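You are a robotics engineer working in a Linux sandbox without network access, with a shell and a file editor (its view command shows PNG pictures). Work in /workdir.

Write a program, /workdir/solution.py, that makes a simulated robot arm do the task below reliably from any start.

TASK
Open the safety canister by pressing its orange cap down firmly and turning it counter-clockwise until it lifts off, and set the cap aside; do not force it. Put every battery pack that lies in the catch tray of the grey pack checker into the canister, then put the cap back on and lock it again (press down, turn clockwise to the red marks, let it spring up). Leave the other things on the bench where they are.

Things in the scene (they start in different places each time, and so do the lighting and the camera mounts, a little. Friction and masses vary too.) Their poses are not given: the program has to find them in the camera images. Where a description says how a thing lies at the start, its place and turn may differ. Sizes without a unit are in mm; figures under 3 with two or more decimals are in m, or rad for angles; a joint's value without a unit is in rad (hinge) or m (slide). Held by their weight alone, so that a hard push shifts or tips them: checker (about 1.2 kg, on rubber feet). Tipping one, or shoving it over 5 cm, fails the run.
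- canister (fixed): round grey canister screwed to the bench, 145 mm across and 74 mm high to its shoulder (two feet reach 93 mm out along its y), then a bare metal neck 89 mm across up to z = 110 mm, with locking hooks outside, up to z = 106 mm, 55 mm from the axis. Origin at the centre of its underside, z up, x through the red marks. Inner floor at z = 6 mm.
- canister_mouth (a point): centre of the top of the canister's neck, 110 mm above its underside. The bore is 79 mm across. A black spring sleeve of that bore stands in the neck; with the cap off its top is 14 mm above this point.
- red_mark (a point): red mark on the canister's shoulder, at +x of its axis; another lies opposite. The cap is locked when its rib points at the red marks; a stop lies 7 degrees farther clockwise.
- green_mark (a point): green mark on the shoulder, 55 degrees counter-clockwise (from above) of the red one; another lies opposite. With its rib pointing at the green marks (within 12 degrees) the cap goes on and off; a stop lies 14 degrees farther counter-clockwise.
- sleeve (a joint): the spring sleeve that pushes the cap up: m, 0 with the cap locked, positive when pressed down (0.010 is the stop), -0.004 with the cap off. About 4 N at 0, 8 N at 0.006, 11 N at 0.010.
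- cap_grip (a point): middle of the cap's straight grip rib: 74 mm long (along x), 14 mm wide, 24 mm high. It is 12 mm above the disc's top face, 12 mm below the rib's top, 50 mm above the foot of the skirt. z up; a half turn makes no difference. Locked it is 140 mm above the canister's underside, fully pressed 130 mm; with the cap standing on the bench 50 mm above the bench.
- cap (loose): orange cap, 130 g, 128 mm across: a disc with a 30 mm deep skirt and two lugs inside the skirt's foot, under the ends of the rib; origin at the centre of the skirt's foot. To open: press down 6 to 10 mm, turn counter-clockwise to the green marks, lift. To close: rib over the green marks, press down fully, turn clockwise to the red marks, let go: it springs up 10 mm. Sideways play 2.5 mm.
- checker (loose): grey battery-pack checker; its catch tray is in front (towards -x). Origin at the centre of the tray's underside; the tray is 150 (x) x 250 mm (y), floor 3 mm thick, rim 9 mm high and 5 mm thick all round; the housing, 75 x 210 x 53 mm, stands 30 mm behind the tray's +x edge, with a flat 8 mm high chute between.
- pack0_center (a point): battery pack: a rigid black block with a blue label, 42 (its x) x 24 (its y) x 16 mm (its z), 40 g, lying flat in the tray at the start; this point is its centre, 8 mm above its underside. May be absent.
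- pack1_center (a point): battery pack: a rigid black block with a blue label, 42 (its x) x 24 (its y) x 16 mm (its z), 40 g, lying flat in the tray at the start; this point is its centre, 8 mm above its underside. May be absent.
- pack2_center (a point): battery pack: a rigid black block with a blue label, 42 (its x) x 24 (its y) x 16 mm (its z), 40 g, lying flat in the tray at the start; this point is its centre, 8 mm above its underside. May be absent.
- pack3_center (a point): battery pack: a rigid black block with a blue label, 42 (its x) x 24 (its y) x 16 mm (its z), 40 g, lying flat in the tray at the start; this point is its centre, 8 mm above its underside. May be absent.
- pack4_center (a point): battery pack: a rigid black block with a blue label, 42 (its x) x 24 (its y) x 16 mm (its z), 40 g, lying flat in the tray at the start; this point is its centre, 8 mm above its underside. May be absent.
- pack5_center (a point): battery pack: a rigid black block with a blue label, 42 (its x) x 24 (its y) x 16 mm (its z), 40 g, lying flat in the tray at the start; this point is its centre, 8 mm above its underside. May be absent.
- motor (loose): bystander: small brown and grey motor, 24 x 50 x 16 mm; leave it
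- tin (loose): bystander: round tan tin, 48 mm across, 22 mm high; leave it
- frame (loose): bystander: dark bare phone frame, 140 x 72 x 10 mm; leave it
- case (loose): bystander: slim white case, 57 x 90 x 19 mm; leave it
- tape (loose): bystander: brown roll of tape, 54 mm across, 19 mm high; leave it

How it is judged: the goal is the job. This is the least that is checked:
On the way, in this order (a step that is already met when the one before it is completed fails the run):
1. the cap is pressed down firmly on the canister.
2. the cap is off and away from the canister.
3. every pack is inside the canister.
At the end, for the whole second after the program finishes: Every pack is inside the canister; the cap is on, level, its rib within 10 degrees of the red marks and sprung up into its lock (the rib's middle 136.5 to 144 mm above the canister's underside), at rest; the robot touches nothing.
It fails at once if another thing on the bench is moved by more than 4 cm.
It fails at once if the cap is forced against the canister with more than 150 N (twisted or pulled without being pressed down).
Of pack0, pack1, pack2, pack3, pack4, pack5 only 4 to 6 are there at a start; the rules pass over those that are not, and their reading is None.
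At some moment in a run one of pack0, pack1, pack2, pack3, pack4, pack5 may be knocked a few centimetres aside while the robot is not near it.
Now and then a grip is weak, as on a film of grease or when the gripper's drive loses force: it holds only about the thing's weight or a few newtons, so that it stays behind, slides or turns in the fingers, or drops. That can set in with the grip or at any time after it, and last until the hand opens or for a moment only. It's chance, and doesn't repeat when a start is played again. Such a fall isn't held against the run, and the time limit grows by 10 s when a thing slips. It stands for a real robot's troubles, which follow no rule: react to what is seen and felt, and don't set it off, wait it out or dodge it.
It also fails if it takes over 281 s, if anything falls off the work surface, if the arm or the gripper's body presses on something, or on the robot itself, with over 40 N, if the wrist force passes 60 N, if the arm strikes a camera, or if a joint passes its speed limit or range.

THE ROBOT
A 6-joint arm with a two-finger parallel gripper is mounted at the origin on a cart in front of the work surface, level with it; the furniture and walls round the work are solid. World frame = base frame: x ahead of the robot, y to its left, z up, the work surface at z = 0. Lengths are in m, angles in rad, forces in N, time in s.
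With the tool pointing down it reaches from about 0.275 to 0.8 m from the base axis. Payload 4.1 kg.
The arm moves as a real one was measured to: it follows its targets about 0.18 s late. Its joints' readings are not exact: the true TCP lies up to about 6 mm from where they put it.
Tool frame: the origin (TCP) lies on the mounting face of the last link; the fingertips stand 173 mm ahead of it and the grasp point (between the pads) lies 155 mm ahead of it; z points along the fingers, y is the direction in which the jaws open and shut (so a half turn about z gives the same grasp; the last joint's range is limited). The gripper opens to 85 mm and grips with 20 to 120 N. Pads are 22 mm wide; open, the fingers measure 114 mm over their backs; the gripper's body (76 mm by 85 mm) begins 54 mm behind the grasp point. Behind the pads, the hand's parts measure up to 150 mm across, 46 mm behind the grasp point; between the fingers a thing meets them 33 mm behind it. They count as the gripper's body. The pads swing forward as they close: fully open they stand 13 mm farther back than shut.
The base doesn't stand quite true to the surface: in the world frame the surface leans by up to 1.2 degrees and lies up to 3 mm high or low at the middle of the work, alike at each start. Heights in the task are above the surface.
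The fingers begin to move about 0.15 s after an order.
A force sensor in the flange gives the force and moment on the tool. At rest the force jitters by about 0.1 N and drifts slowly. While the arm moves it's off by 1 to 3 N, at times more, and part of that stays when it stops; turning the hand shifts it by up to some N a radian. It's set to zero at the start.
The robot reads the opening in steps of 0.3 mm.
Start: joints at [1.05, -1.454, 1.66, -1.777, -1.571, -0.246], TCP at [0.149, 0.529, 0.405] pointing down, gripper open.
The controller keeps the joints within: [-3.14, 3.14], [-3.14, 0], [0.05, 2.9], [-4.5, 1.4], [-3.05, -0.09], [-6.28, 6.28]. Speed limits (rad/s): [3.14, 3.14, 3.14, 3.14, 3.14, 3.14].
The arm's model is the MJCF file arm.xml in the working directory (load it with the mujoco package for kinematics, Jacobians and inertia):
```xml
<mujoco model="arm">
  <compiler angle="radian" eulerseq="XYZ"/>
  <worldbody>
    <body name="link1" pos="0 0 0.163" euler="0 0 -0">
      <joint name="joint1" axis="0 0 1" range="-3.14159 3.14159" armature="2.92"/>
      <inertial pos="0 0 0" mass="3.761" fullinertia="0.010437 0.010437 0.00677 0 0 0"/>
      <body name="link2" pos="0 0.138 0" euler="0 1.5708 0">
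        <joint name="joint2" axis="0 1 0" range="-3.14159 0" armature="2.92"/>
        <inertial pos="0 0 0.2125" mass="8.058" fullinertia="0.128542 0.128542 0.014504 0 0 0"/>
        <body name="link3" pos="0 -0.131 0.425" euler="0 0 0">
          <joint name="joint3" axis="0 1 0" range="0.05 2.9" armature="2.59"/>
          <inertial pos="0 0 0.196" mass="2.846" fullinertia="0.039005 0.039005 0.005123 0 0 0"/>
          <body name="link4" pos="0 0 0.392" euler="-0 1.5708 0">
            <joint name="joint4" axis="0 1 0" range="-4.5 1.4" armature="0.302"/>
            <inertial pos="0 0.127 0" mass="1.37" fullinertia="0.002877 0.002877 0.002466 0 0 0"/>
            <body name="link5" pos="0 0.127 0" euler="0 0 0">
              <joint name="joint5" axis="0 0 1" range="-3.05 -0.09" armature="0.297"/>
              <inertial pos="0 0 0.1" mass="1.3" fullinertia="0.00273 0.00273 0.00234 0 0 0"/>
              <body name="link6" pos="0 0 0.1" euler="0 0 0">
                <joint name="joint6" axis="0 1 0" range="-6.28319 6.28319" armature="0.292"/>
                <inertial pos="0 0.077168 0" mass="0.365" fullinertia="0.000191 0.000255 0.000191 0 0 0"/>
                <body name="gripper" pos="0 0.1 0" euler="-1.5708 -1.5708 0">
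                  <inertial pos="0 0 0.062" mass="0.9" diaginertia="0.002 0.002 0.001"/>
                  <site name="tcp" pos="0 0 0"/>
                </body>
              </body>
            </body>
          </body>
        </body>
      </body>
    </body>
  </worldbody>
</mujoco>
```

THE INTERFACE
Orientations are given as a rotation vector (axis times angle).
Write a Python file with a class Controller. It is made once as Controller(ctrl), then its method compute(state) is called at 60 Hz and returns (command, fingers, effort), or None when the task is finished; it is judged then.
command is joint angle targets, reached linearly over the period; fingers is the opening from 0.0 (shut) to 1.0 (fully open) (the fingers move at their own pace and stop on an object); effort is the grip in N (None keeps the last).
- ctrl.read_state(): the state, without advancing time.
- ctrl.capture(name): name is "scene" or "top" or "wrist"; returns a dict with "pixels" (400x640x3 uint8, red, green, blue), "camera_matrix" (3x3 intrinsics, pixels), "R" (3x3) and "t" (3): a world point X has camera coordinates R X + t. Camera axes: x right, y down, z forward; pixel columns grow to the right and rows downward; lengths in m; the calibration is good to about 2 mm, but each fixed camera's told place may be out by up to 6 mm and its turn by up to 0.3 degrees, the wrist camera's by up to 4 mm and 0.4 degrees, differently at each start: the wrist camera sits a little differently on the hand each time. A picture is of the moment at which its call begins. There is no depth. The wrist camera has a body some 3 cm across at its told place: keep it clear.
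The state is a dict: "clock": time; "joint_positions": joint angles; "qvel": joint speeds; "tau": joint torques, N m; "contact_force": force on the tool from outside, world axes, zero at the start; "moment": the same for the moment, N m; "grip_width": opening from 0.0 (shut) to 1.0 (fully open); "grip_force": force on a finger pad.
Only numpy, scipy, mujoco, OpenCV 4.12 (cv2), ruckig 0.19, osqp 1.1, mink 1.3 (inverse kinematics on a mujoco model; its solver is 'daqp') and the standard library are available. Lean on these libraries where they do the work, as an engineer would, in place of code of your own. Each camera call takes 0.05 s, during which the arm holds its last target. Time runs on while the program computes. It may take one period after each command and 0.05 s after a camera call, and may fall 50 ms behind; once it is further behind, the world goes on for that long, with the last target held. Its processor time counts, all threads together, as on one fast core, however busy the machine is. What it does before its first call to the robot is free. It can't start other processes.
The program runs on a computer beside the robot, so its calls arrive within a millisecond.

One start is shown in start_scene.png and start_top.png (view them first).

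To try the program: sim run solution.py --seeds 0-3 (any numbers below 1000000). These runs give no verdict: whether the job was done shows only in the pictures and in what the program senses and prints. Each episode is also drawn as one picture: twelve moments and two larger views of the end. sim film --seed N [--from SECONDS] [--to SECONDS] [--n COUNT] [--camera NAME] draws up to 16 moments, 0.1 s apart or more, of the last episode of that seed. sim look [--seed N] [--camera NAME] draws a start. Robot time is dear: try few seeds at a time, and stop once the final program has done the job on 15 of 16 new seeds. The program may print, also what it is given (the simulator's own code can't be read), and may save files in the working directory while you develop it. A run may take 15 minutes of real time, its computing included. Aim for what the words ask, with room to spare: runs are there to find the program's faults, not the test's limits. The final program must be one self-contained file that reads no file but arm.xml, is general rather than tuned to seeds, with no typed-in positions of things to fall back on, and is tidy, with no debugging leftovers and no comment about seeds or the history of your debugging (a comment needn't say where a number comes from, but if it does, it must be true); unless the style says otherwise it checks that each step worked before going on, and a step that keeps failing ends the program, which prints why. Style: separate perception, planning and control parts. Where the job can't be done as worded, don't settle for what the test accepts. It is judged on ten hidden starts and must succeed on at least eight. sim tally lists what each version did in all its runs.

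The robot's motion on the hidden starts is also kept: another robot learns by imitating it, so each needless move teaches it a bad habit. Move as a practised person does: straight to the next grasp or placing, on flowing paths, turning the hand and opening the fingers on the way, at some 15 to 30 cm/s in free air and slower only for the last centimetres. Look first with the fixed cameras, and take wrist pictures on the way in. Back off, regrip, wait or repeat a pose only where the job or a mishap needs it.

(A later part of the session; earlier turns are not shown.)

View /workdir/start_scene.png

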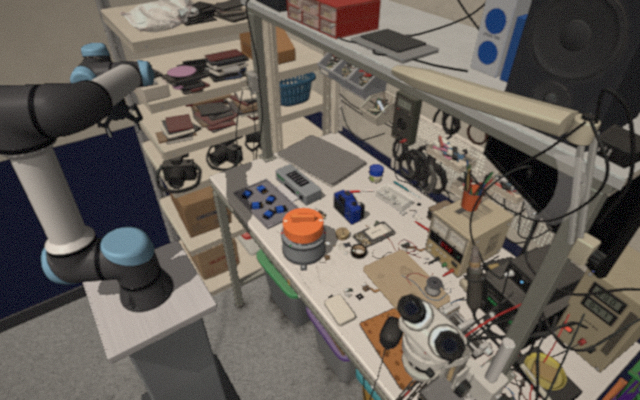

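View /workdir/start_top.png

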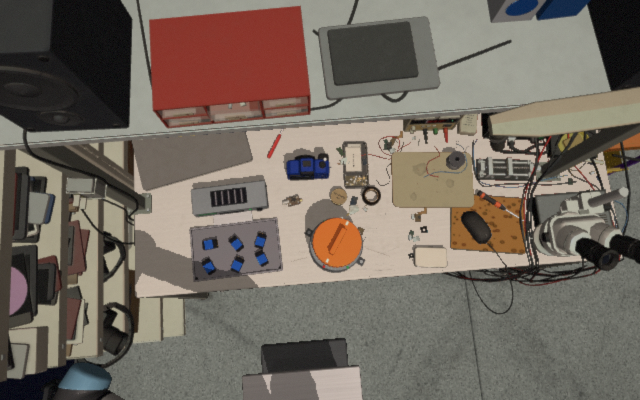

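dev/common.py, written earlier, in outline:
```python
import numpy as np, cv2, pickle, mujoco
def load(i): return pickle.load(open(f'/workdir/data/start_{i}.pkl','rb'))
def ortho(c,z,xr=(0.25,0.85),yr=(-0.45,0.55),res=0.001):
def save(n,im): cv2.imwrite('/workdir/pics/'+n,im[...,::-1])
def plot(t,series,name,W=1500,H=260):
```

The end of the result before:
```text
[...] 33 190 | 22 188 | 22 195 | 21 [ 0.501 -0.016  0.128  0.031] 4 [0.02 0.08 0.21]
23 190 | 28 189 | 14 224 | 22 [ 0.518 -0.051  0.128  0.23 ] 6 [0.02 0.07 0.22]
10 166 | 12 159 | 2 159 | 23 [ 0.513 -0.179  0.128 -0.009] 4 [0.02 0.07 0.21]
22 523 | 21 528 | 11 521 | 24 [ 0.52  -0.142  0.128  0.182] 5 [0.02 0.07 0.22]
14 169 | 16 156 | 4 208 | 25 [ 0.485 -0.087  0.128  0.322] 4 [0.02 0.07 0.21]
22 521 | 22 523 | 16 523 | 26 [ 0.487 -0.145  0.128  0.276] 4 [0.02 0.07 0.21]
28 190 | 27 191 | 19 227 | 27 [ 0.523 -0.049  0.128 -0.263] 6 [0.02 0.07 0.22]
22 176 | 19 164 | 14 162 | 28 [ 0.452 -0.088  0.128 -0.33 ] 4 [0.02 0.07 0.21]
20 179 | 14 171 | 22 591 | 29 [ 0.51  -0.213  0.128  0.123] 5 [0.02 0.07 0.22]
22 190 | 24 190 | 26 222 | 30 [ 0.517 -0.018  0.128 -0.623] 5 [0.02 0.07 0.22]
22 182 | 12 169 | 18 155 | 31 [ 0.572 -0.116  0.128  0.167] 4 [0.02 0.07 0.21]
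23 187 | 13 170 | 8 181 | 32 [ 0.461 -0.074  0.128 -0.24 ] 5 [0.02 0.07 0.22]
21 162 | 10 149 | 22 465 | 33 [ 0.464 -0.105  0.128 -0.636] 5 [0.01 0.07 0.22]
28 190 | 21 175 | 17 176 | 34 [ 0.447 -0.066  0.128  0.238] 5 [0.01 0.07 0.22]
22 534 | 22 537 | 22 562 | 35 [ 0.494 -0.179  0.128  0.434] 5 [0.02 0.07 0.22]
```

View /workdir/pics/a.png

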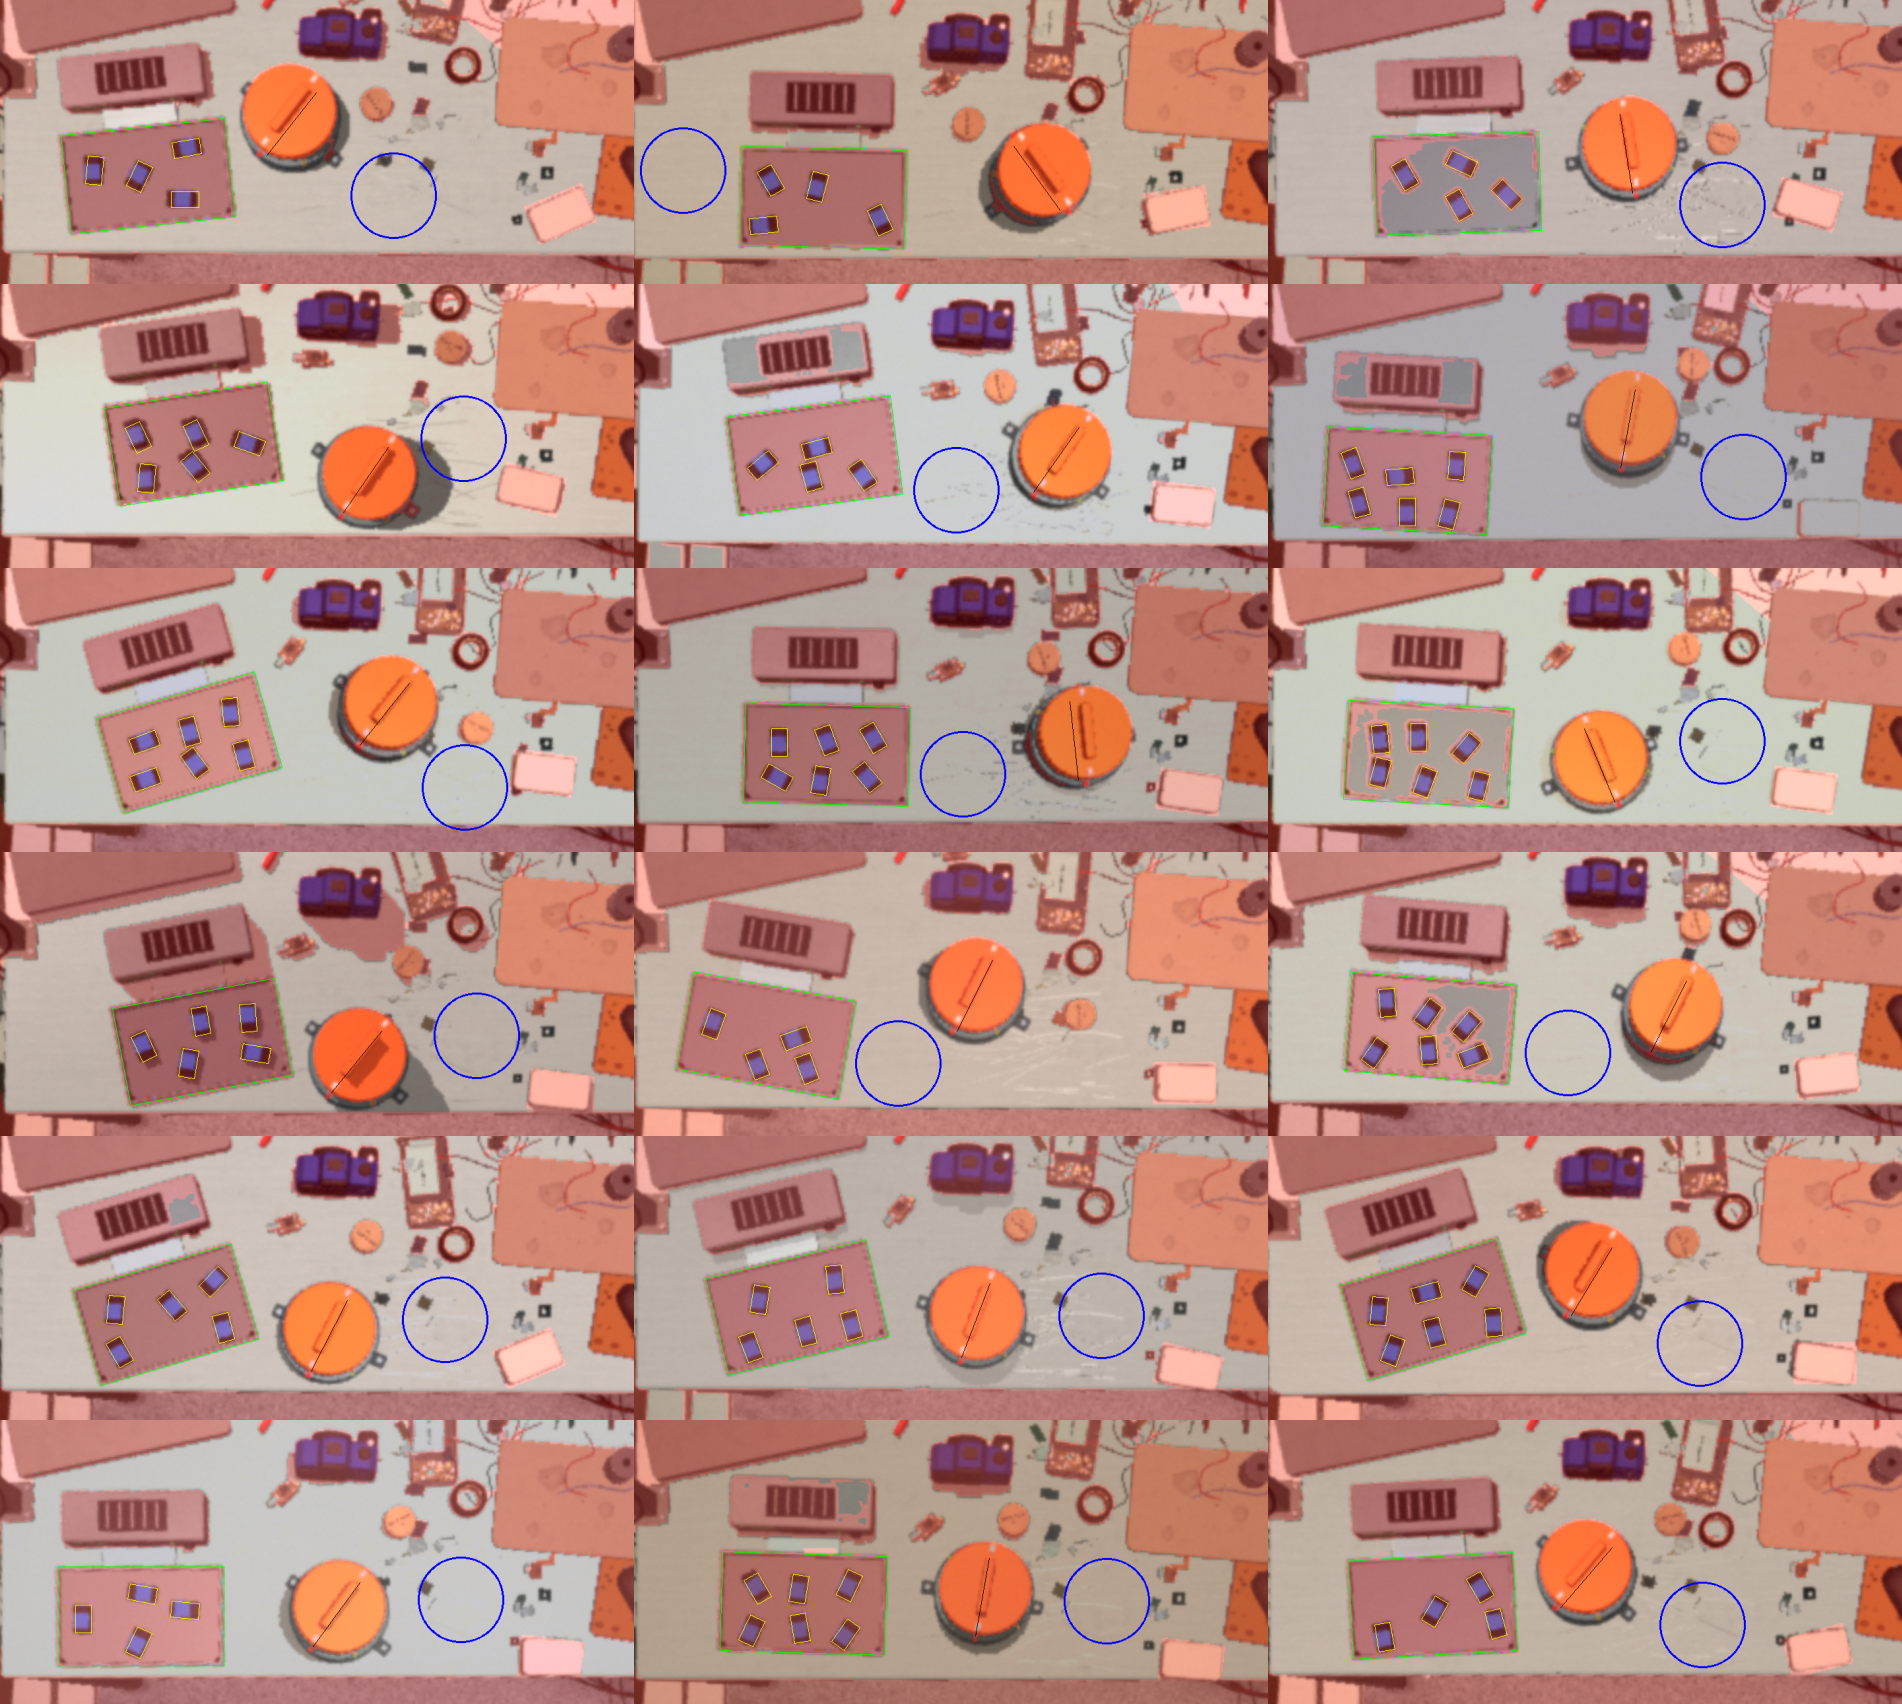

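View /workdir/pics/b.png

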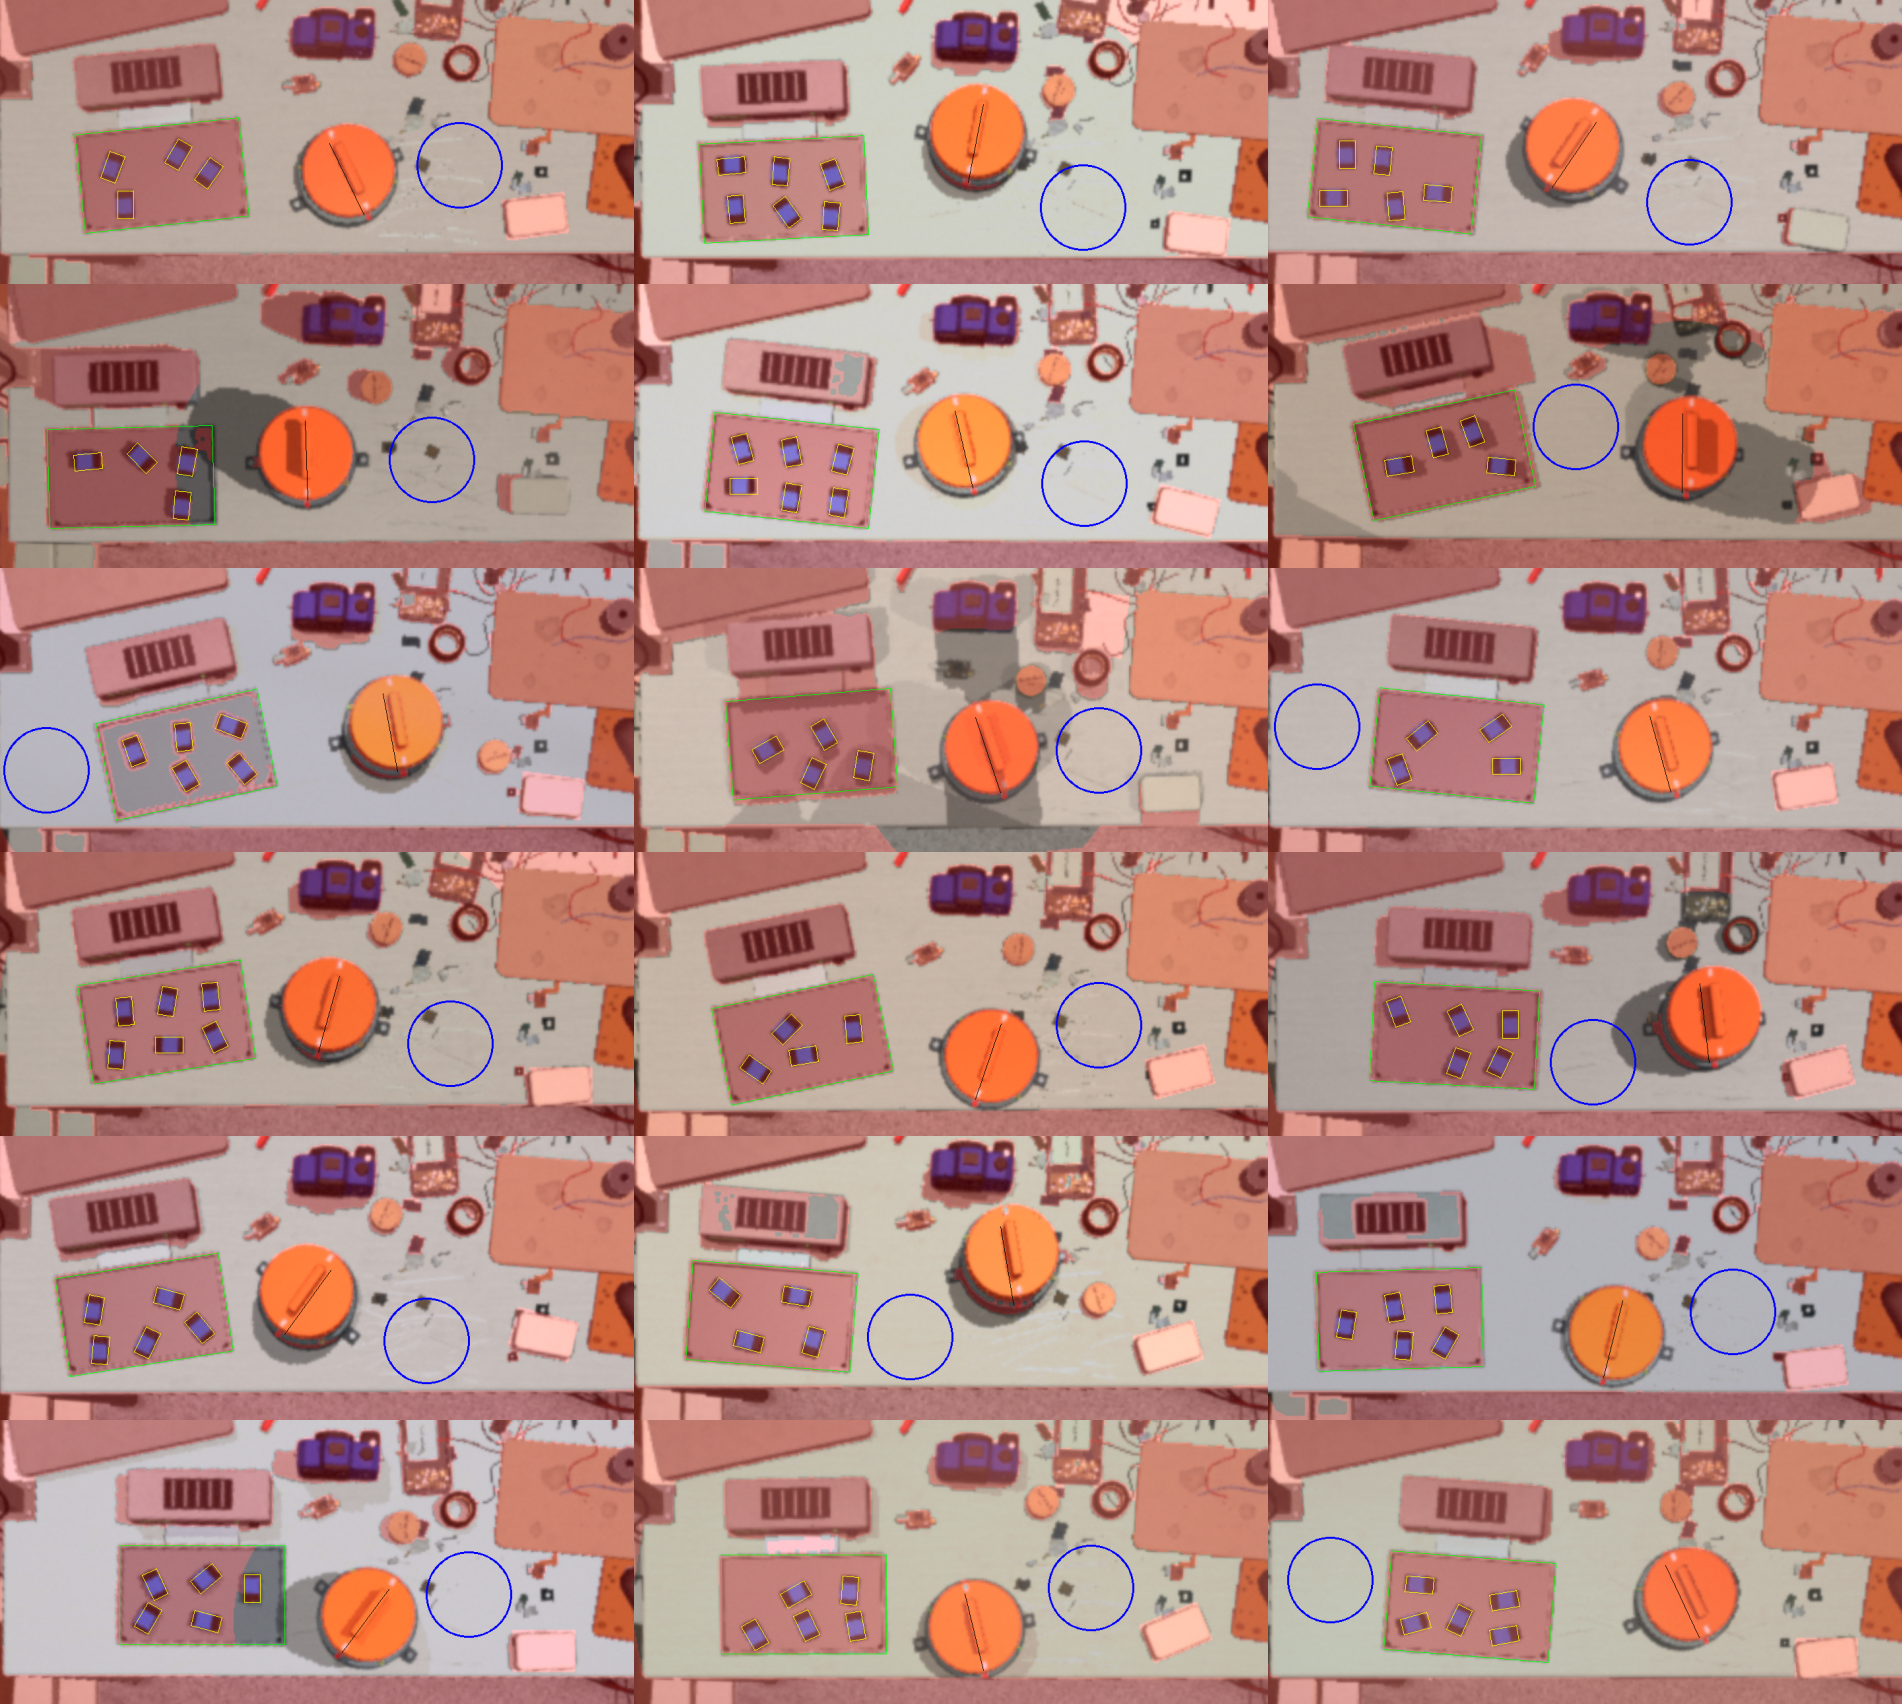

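```bash
cd /workdir/dev; cat > t2.py <<'E'
import os,time,glob;os.chdir('/workdir')
from common import *
exec(open('dev/p1.py').read())
arm=Arm()
def view(c): return View(c['pixels'],c['camera_matrix'],c['R']@arm.base_from_bench,arm.base_from_bench.T@(-c['R'].T@c['t']))
def tool(c,q):
    v=view(c);p,R=arm.flange(q);return View(v.pixels,v.matrix,v.rotation@R,R.T@(v.origin-p))
T=[tool(load(i)['wrist'],load(i)['state']['joint_positions']) for i in range(36)]
LS=least_squares;last=[]
def least_squares(*a,**k):
    r=LS(*a,**k);last.append(r);return r
def evalshape(sh):
    global PAD_SHAPE;PAD_SHAPE=sh;E=[];F=[]
    for v in T: e=calibrate_wrist(v);E.append(last[-1].x);F.append(last[-1].fun[:-6])
    return np.array(E),np.array(F)
sh=np.array(PAD_SHAPE)
for it in range(3):
    E,F=evalshape(sh);print((sh*1e3).round(2),(E.mean(0)*1e3).round(2),(E.std(0)*1e3).round(2),F.std().round(2))
    # observed edge = model - residual; refit the shape so that the mean error is zero
    p0,t0=pad_edges();obs=[]
    for v,e,f in zip(T,E,F):
        w=reseated(v,e);u=w.project(p0);a=w.project(p0+.01*t0)-u;n=a[:,::-1]*[1,-1]/np.linalg.norm(a,axis=1,keepdims=True);obs.append((u-n*f[:,None],n))
    def r(x):
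        global PAD_SHAPE;PAD_SHAPE=x[:6];p=pad_edges()[0];e=x[6:].reshape(-1,6)
        return np.concatenate([np.r_[((reseated(v,ei).project(p)-u)*n).sum(1),ei[:3]/.005,ei[3:]/.004] for v,ei,(u,n) in zip(T,e,obs)]+[e[:,:3].mean(0)/.00005,e[:,3:].mean(0)/.0001])
    sh=LS(r,np.r_[sh,E.ravel()],x_scale=.001,max_nfev=6).x[:6]
E,F=evalshape(sh);print((sh*1e3).round(2),(E.mean(0)*1e3).round(2),F.std().round(2),F.mean(0).round(1));print(np.linalg.norm(E[:,:3],axis=1).round(4),E[0],F.std(1).max())
t=time.time();err=calibrate_wrist(T[0]);print('t',time.time()-t)
def wrist(c):
    v=view(c);p,R=arm.flange(c['st']['joint_positions']);v=reseated(v,np.r_[R@err[:3],err[3:]]);hide_fingers(v,p,R,c['st']['grip_width']*.085);return v
ims=[]
for f in ('ex_16','ex_17'):
  log,pics=pickle.load(open(f'data/{f}.pkl','rb'))
  for k,c in enumerate(pics):
    if c['name']!='wrist' or k<1: continue
    v=wrist(c);h=arm.hand_pose(c['st']['joint_positions'])
    t=time.time();cap=measure_cap(v,make_pose(h[:2],min(h[2],.14) if c['tag']!='park' and c['tag']!='lift' else h[2],h[3]));t1=time.time()
    c5=measure_cap(v,make_pose(h[:2],min(h[2],.14),h[3]),False)
    sc=Scene(np.array([.578,.003]),0,make_pose((.58,0),.13,0),np.array([.5,.225]),.12,[],level=.0088)
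    t2=time.time();P,_=measure_packs(v,sc);t3=time.time()
    print(f,k,c['tag'],(h[:4]*1e3).round(1),None if cap is None else ((cap[:4]*1e3).round(1),red_mark_yaw(v,cap[:2],.009,-.66)),None if c5 is None else (c5[[2,4,5]]*1e3).round(),round(t1-t,3),round(t3-t2,3))
    for p in P: print('      ',(p.xy*1e3).round(1),round(np.degrees(p.yaw)%360,1),p.size,p.base_z,p.settled)
    if k in(2,7,11,13):im=v.pixels.copy();im[v.hidden>0,1]=90;ims.append(im)
sheet(ims,'a.png')
from scipy.signal import lfilter
l=log[100:1500];q=np.array([x['joint_positions'] for x in l]);c=np.array([x['q'] for x in l])
for d in range(1,9):
  s=LS(lambda a:(lfilter([a[0]],[1,a[0]-1],c-c[0],axis=0)[:-d]+c[0]-q[d:])[60:].ravel(),[.2]);print(d,s.x,s.fun.std())
E
python t2.py
```

View /workdir/pics/a.png

```text
[ 11.  -11.   42.5  44.3 157.  160. ] [ 0.65  1.34  1.81 -0.1   2.49  1.35] [1.84 1.42 1.67 0.29 2.09 2.7 ] 0.38
[ 13.48  -7.24  40.8   42.19 149.54 153.15] [ 0.    0.01  0.03  0.02 -0.02  0.1 ] [1.76 1.4  1.59 0.31 1.27 2.83] 0.5
[ 13.49  -7.1   40.79  42.13 149.52 153.05] [-0.01 -0.05 -0.02 -0.1  -0.25  0.04] [1.75 1.4  1.59 0.32 1.27 2.83] 0.52
[ 13.48  -7.09  40.8   42.13 149.53 153.05] [-0.01 -0.05 -0.02 -0.11 -0.25  0.03] 0.52 [-0.2 -0.2 -0.2 -0.2 -0.2 -0.2 -0.2 -0.1  1.1  0.3 -0.  -0.  -0.  -0.
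 -0.1 -0.1 -0.  -0.1 -0.   0.6  2.1  0.2 -0.2 -0.2 -0.2 -0.2 -0.3 -0.2
 -0.2 -0.3 -0.4  1.3 -0.  -0.  -0.  -0.  -0.1 -0.1 -0.1 -0.1  0.1  0.1
  0.1  0.1  0.2 -0.1 -0.2 -0.1 -0.1 -0.1 -0.1 -0.1 -0.1 -0.1  0.1  0.5]
[0.0023 0.0025 0.0016 0.0027 0.0036 0.0028 0.0038 0.0011 0.0013 0.0032
 0.0036 0.0019 0.0028 0.0024 0.0018 0.0038 0.0034 0.0028 0.0018 0.0021
 0.0017 0.0014 0.002  0.0026 0.0046 0.0023 0.0025 0.003  0.0021 0.0025
 0.0033 0.0036 0.0017 0.004  0.0024 0.0035] [ 1.50615466e-03 -1.65503236e-03  6.18160272e-04  9.55440424e-05
 -2.87831239e-03 -3.87141547e-03] 0.6774160652751395
t 0.020781517028808594
ex_16 3 tray [416.2 244.2 142.7 178.1] None None 0.001 0.013
       [464.  170.8] 86.9 [0.042 0.024 0.016] 0.011800000000000001 False
       [499.3 236.4] 151.0 [0.042 0.024 0.016] 0.011800000000000001 True
       [508.3 304.7] 1.4 [0.042 0.024 0.016] 0.011800000000000001 True
       [542.5 162.8] 99.4 [0.042 0.024 0.016] 0.011800000000000001 False
ex_16 4 tray [458.6 198.6 127.3  -0. ] None None 0.001 0.007
       [464.5 171.5] 87.6 [0.042 0.024 0.016] 0.011800000000000001 True
       [499.1 237.1] 149.6 [0.042 0.024 0.016] 0.011800000000000001 True
       [508.2 305. ] 0.2 [0.042 0.024 0.016] 0.011800000000000001 True
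       [542.5 163.4] 98.3 [0.042 0.024 0.016] 0.011800000000000001 True
ex_16 6 tray [ 459.2  199.2   77.3 1199.7] None None 0.001 0.01
       [464.4 168.9] 87.0 [0.042 0.024 0.016] 0.011800000000000001 True
       [542.9 159.9] 101.6 [0.042 0.024 0.016] 0.011800000000000001 False
       [499.5 234.1] 151.0 [0.042 0.024 0.016] 0.011800000000000001 True
ex_16 7 cap [  576.6     6.1   206.5 -2263.1] (array([ 580. ,    3.2,  138.2, 2472.7]), None) [138.   6.   4.] 0.01 0.015
       [546.8 158.2] 275.0 [0.042 0.024 0.016] 0.011800000000000001 False
       [467.  166.3] 272.3 [0.042 0.024 0.016] 0.011800000000000001 False
ex_16 8 cap [576.6   6.1 206.5 936.6] (array([ 576.8,    2.7,  138.4, 2474.9]), None) [139.  61. -16.] 0.009 0.005
       [462.8 169.8] 89.6 [0.042 0.024 0.016] 0.011800000000000001 True
       [541.9 156. ] 279.7 [0.042 0.024 0.016] 0.011800000000000001 True
ex_16 9 cap [ 576.7    6.1  206.5 2436.7] (array([5.7860e+02, 1.4000e+00, 1.3810e+02, 2.4724e+03]), np.float64(-0.6823811911410108)) [138.   9.  -8.] 0.007 0.005
       [544.  160.5] 95.8 [0.042 0.024 0.016] 0.011800000000000001 False
ex_16 10 cap [ 576.6    6.1  206.5 -663. ] (array([ 578.3,    4.8,  138.1, -668.2]), np.float64(-0.6775786112523144)) [138.  -7.  10.] 0.007 0.012
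       [504.4 235.6] 329.5 [0.042 0.024 0.016] 0.011800000000000001 True
       [464.3 167.1] 270.1 [0.042 0.024 0.016] 0.011800000000000001 True
       [543.  159.9] 281.1 [0.042 0.024 0.016] 0.011800000000000001 False
ex_16 11 down [ 577.1    6.5  166.5 -663.2] (array([ 578.3,    4.6,  137.8, -668.1]), np.float64(-0.6787736333492976)) [138.   2.  18.] 0.008 0.003
       [464.2 167.1] 270.0 [0.042 0.024 0.016] 0.011800000000000001 True
ex_16 13 down [ 577.3    6.7  146.5 -663.2] (array([ 578.3,    4.6,  137.5, -668.2]), np.float64(-0.6789836810778253)) [137.  -0.  36.] 0.009 0.001
ex_16 14 touch [ 577.9    6.8  126.  -663.3] (array([ 578.6,    4.5,  127.3, -668.4]), np.float64(-0.6837693470202509)) [127.  -3.  32.] 0.007 0.001
ex_16 15 grip [ 577.5    6.7  137.6 -663.3] (array([ 580. ,    6.1,  137.3, -668.9]), np.float64(-0.7140233691149042)) [137. -10.  11.] 0.006 0.001
ex_17 1 turn [579.    3.1 130.4 258.7] (array([577.4,   3.8, 130.3, 248.4]), np.float64(-0.690091763965916)) [130.  -1.   7.] 0.008 0.005
       [462.6 165.6] 269.3 [0.042 0.024 0.016] 0.011800000000000001 True
       [541.8 157.3] 279.3 [0.042 0.024 0.016] 0.011800000000000001 True
ex_17 2 lift [577.9   2.6 190.7 260. ] (array([577. ,   1.8, 194.7, 277.6]), np.float64(-0.6636360352717156)) [195.  42.  -4.] 0.007 0.007
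       [462.7 165.6] 270.1 [0.042 0.024 0.016] 0.011800000000000001 True
       [541.3 158.1] 282.3 [0.042 0.024 0.016] 0.011800000000000001 False
ex_17 3 park [ 459.3 -140.6   55.7  260. ] None None 0.005 0.001
ex_17 4 park [ 459.2 -141.2   97.3  260. ] (array([ 461.1, -150.9,   48.3,  251.7]), None) [ 49. -57.  50.] 0.01 0.001
ex_17 5 look [518.    2.5 175.8   0.6] None None 0.008 0.011
       [463.6 166.2] 269.3 [0.042 0.024 0.016] 0.011800000000000001 True
       [503.6 235. ] 330.6 [0.042 0.024 0.016] 0.011800000000000001 True
       [542.4 158.5] 350.4 [0.024 0.016 0.042] 0.011800000000000001 False
ex_17 6 look [ 5.779e+02  2.900e+00  1.665e+02 -1.000e-01] None None 0.015 0.007
       [502.9 235. ] 331.1 [0.042 0.024 0.016] 0.011800000000000001 True
       [541.9 158.3] 279.3 [0.042 0.024 0.016] 0.011800000000000001 True
ex_17 8 look [ 5.788e+02  3.500e+00  1.106e+02 -1.000e-01] None [ 84.  -8. 143.] 0.014 0.007
       [541.7 158.5] 279.9 [0.042 0.024 0.016] 0.011800000000000001 False
ex_17 10 rise [ 577.9    2.5  196.3 -665.1] (array([ 576. ,    3.1,  137.8, -700.1]), np.float64(-0.6371981898217504)) [138.   2.  18.] 0.008 0.002
       [464.1 167.5] 270.4 [0.042 0.024 0.016] 0.011800000000000001 True
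1 [0.0878069] 0.004979199069378461
2 [0.09602831] 0.003784022964231792
3 [0.10597043] 0.0026478100196719386
4 [0.11825037] 0.0015820290559099132
5 [0.13382303] 0.0006181466662041237
6 [0.15424838] 0.0004339778078443711
7 [0.18225878] 0.0011894794303528287
8 [0.22310773] 0.0018751804045304232
```

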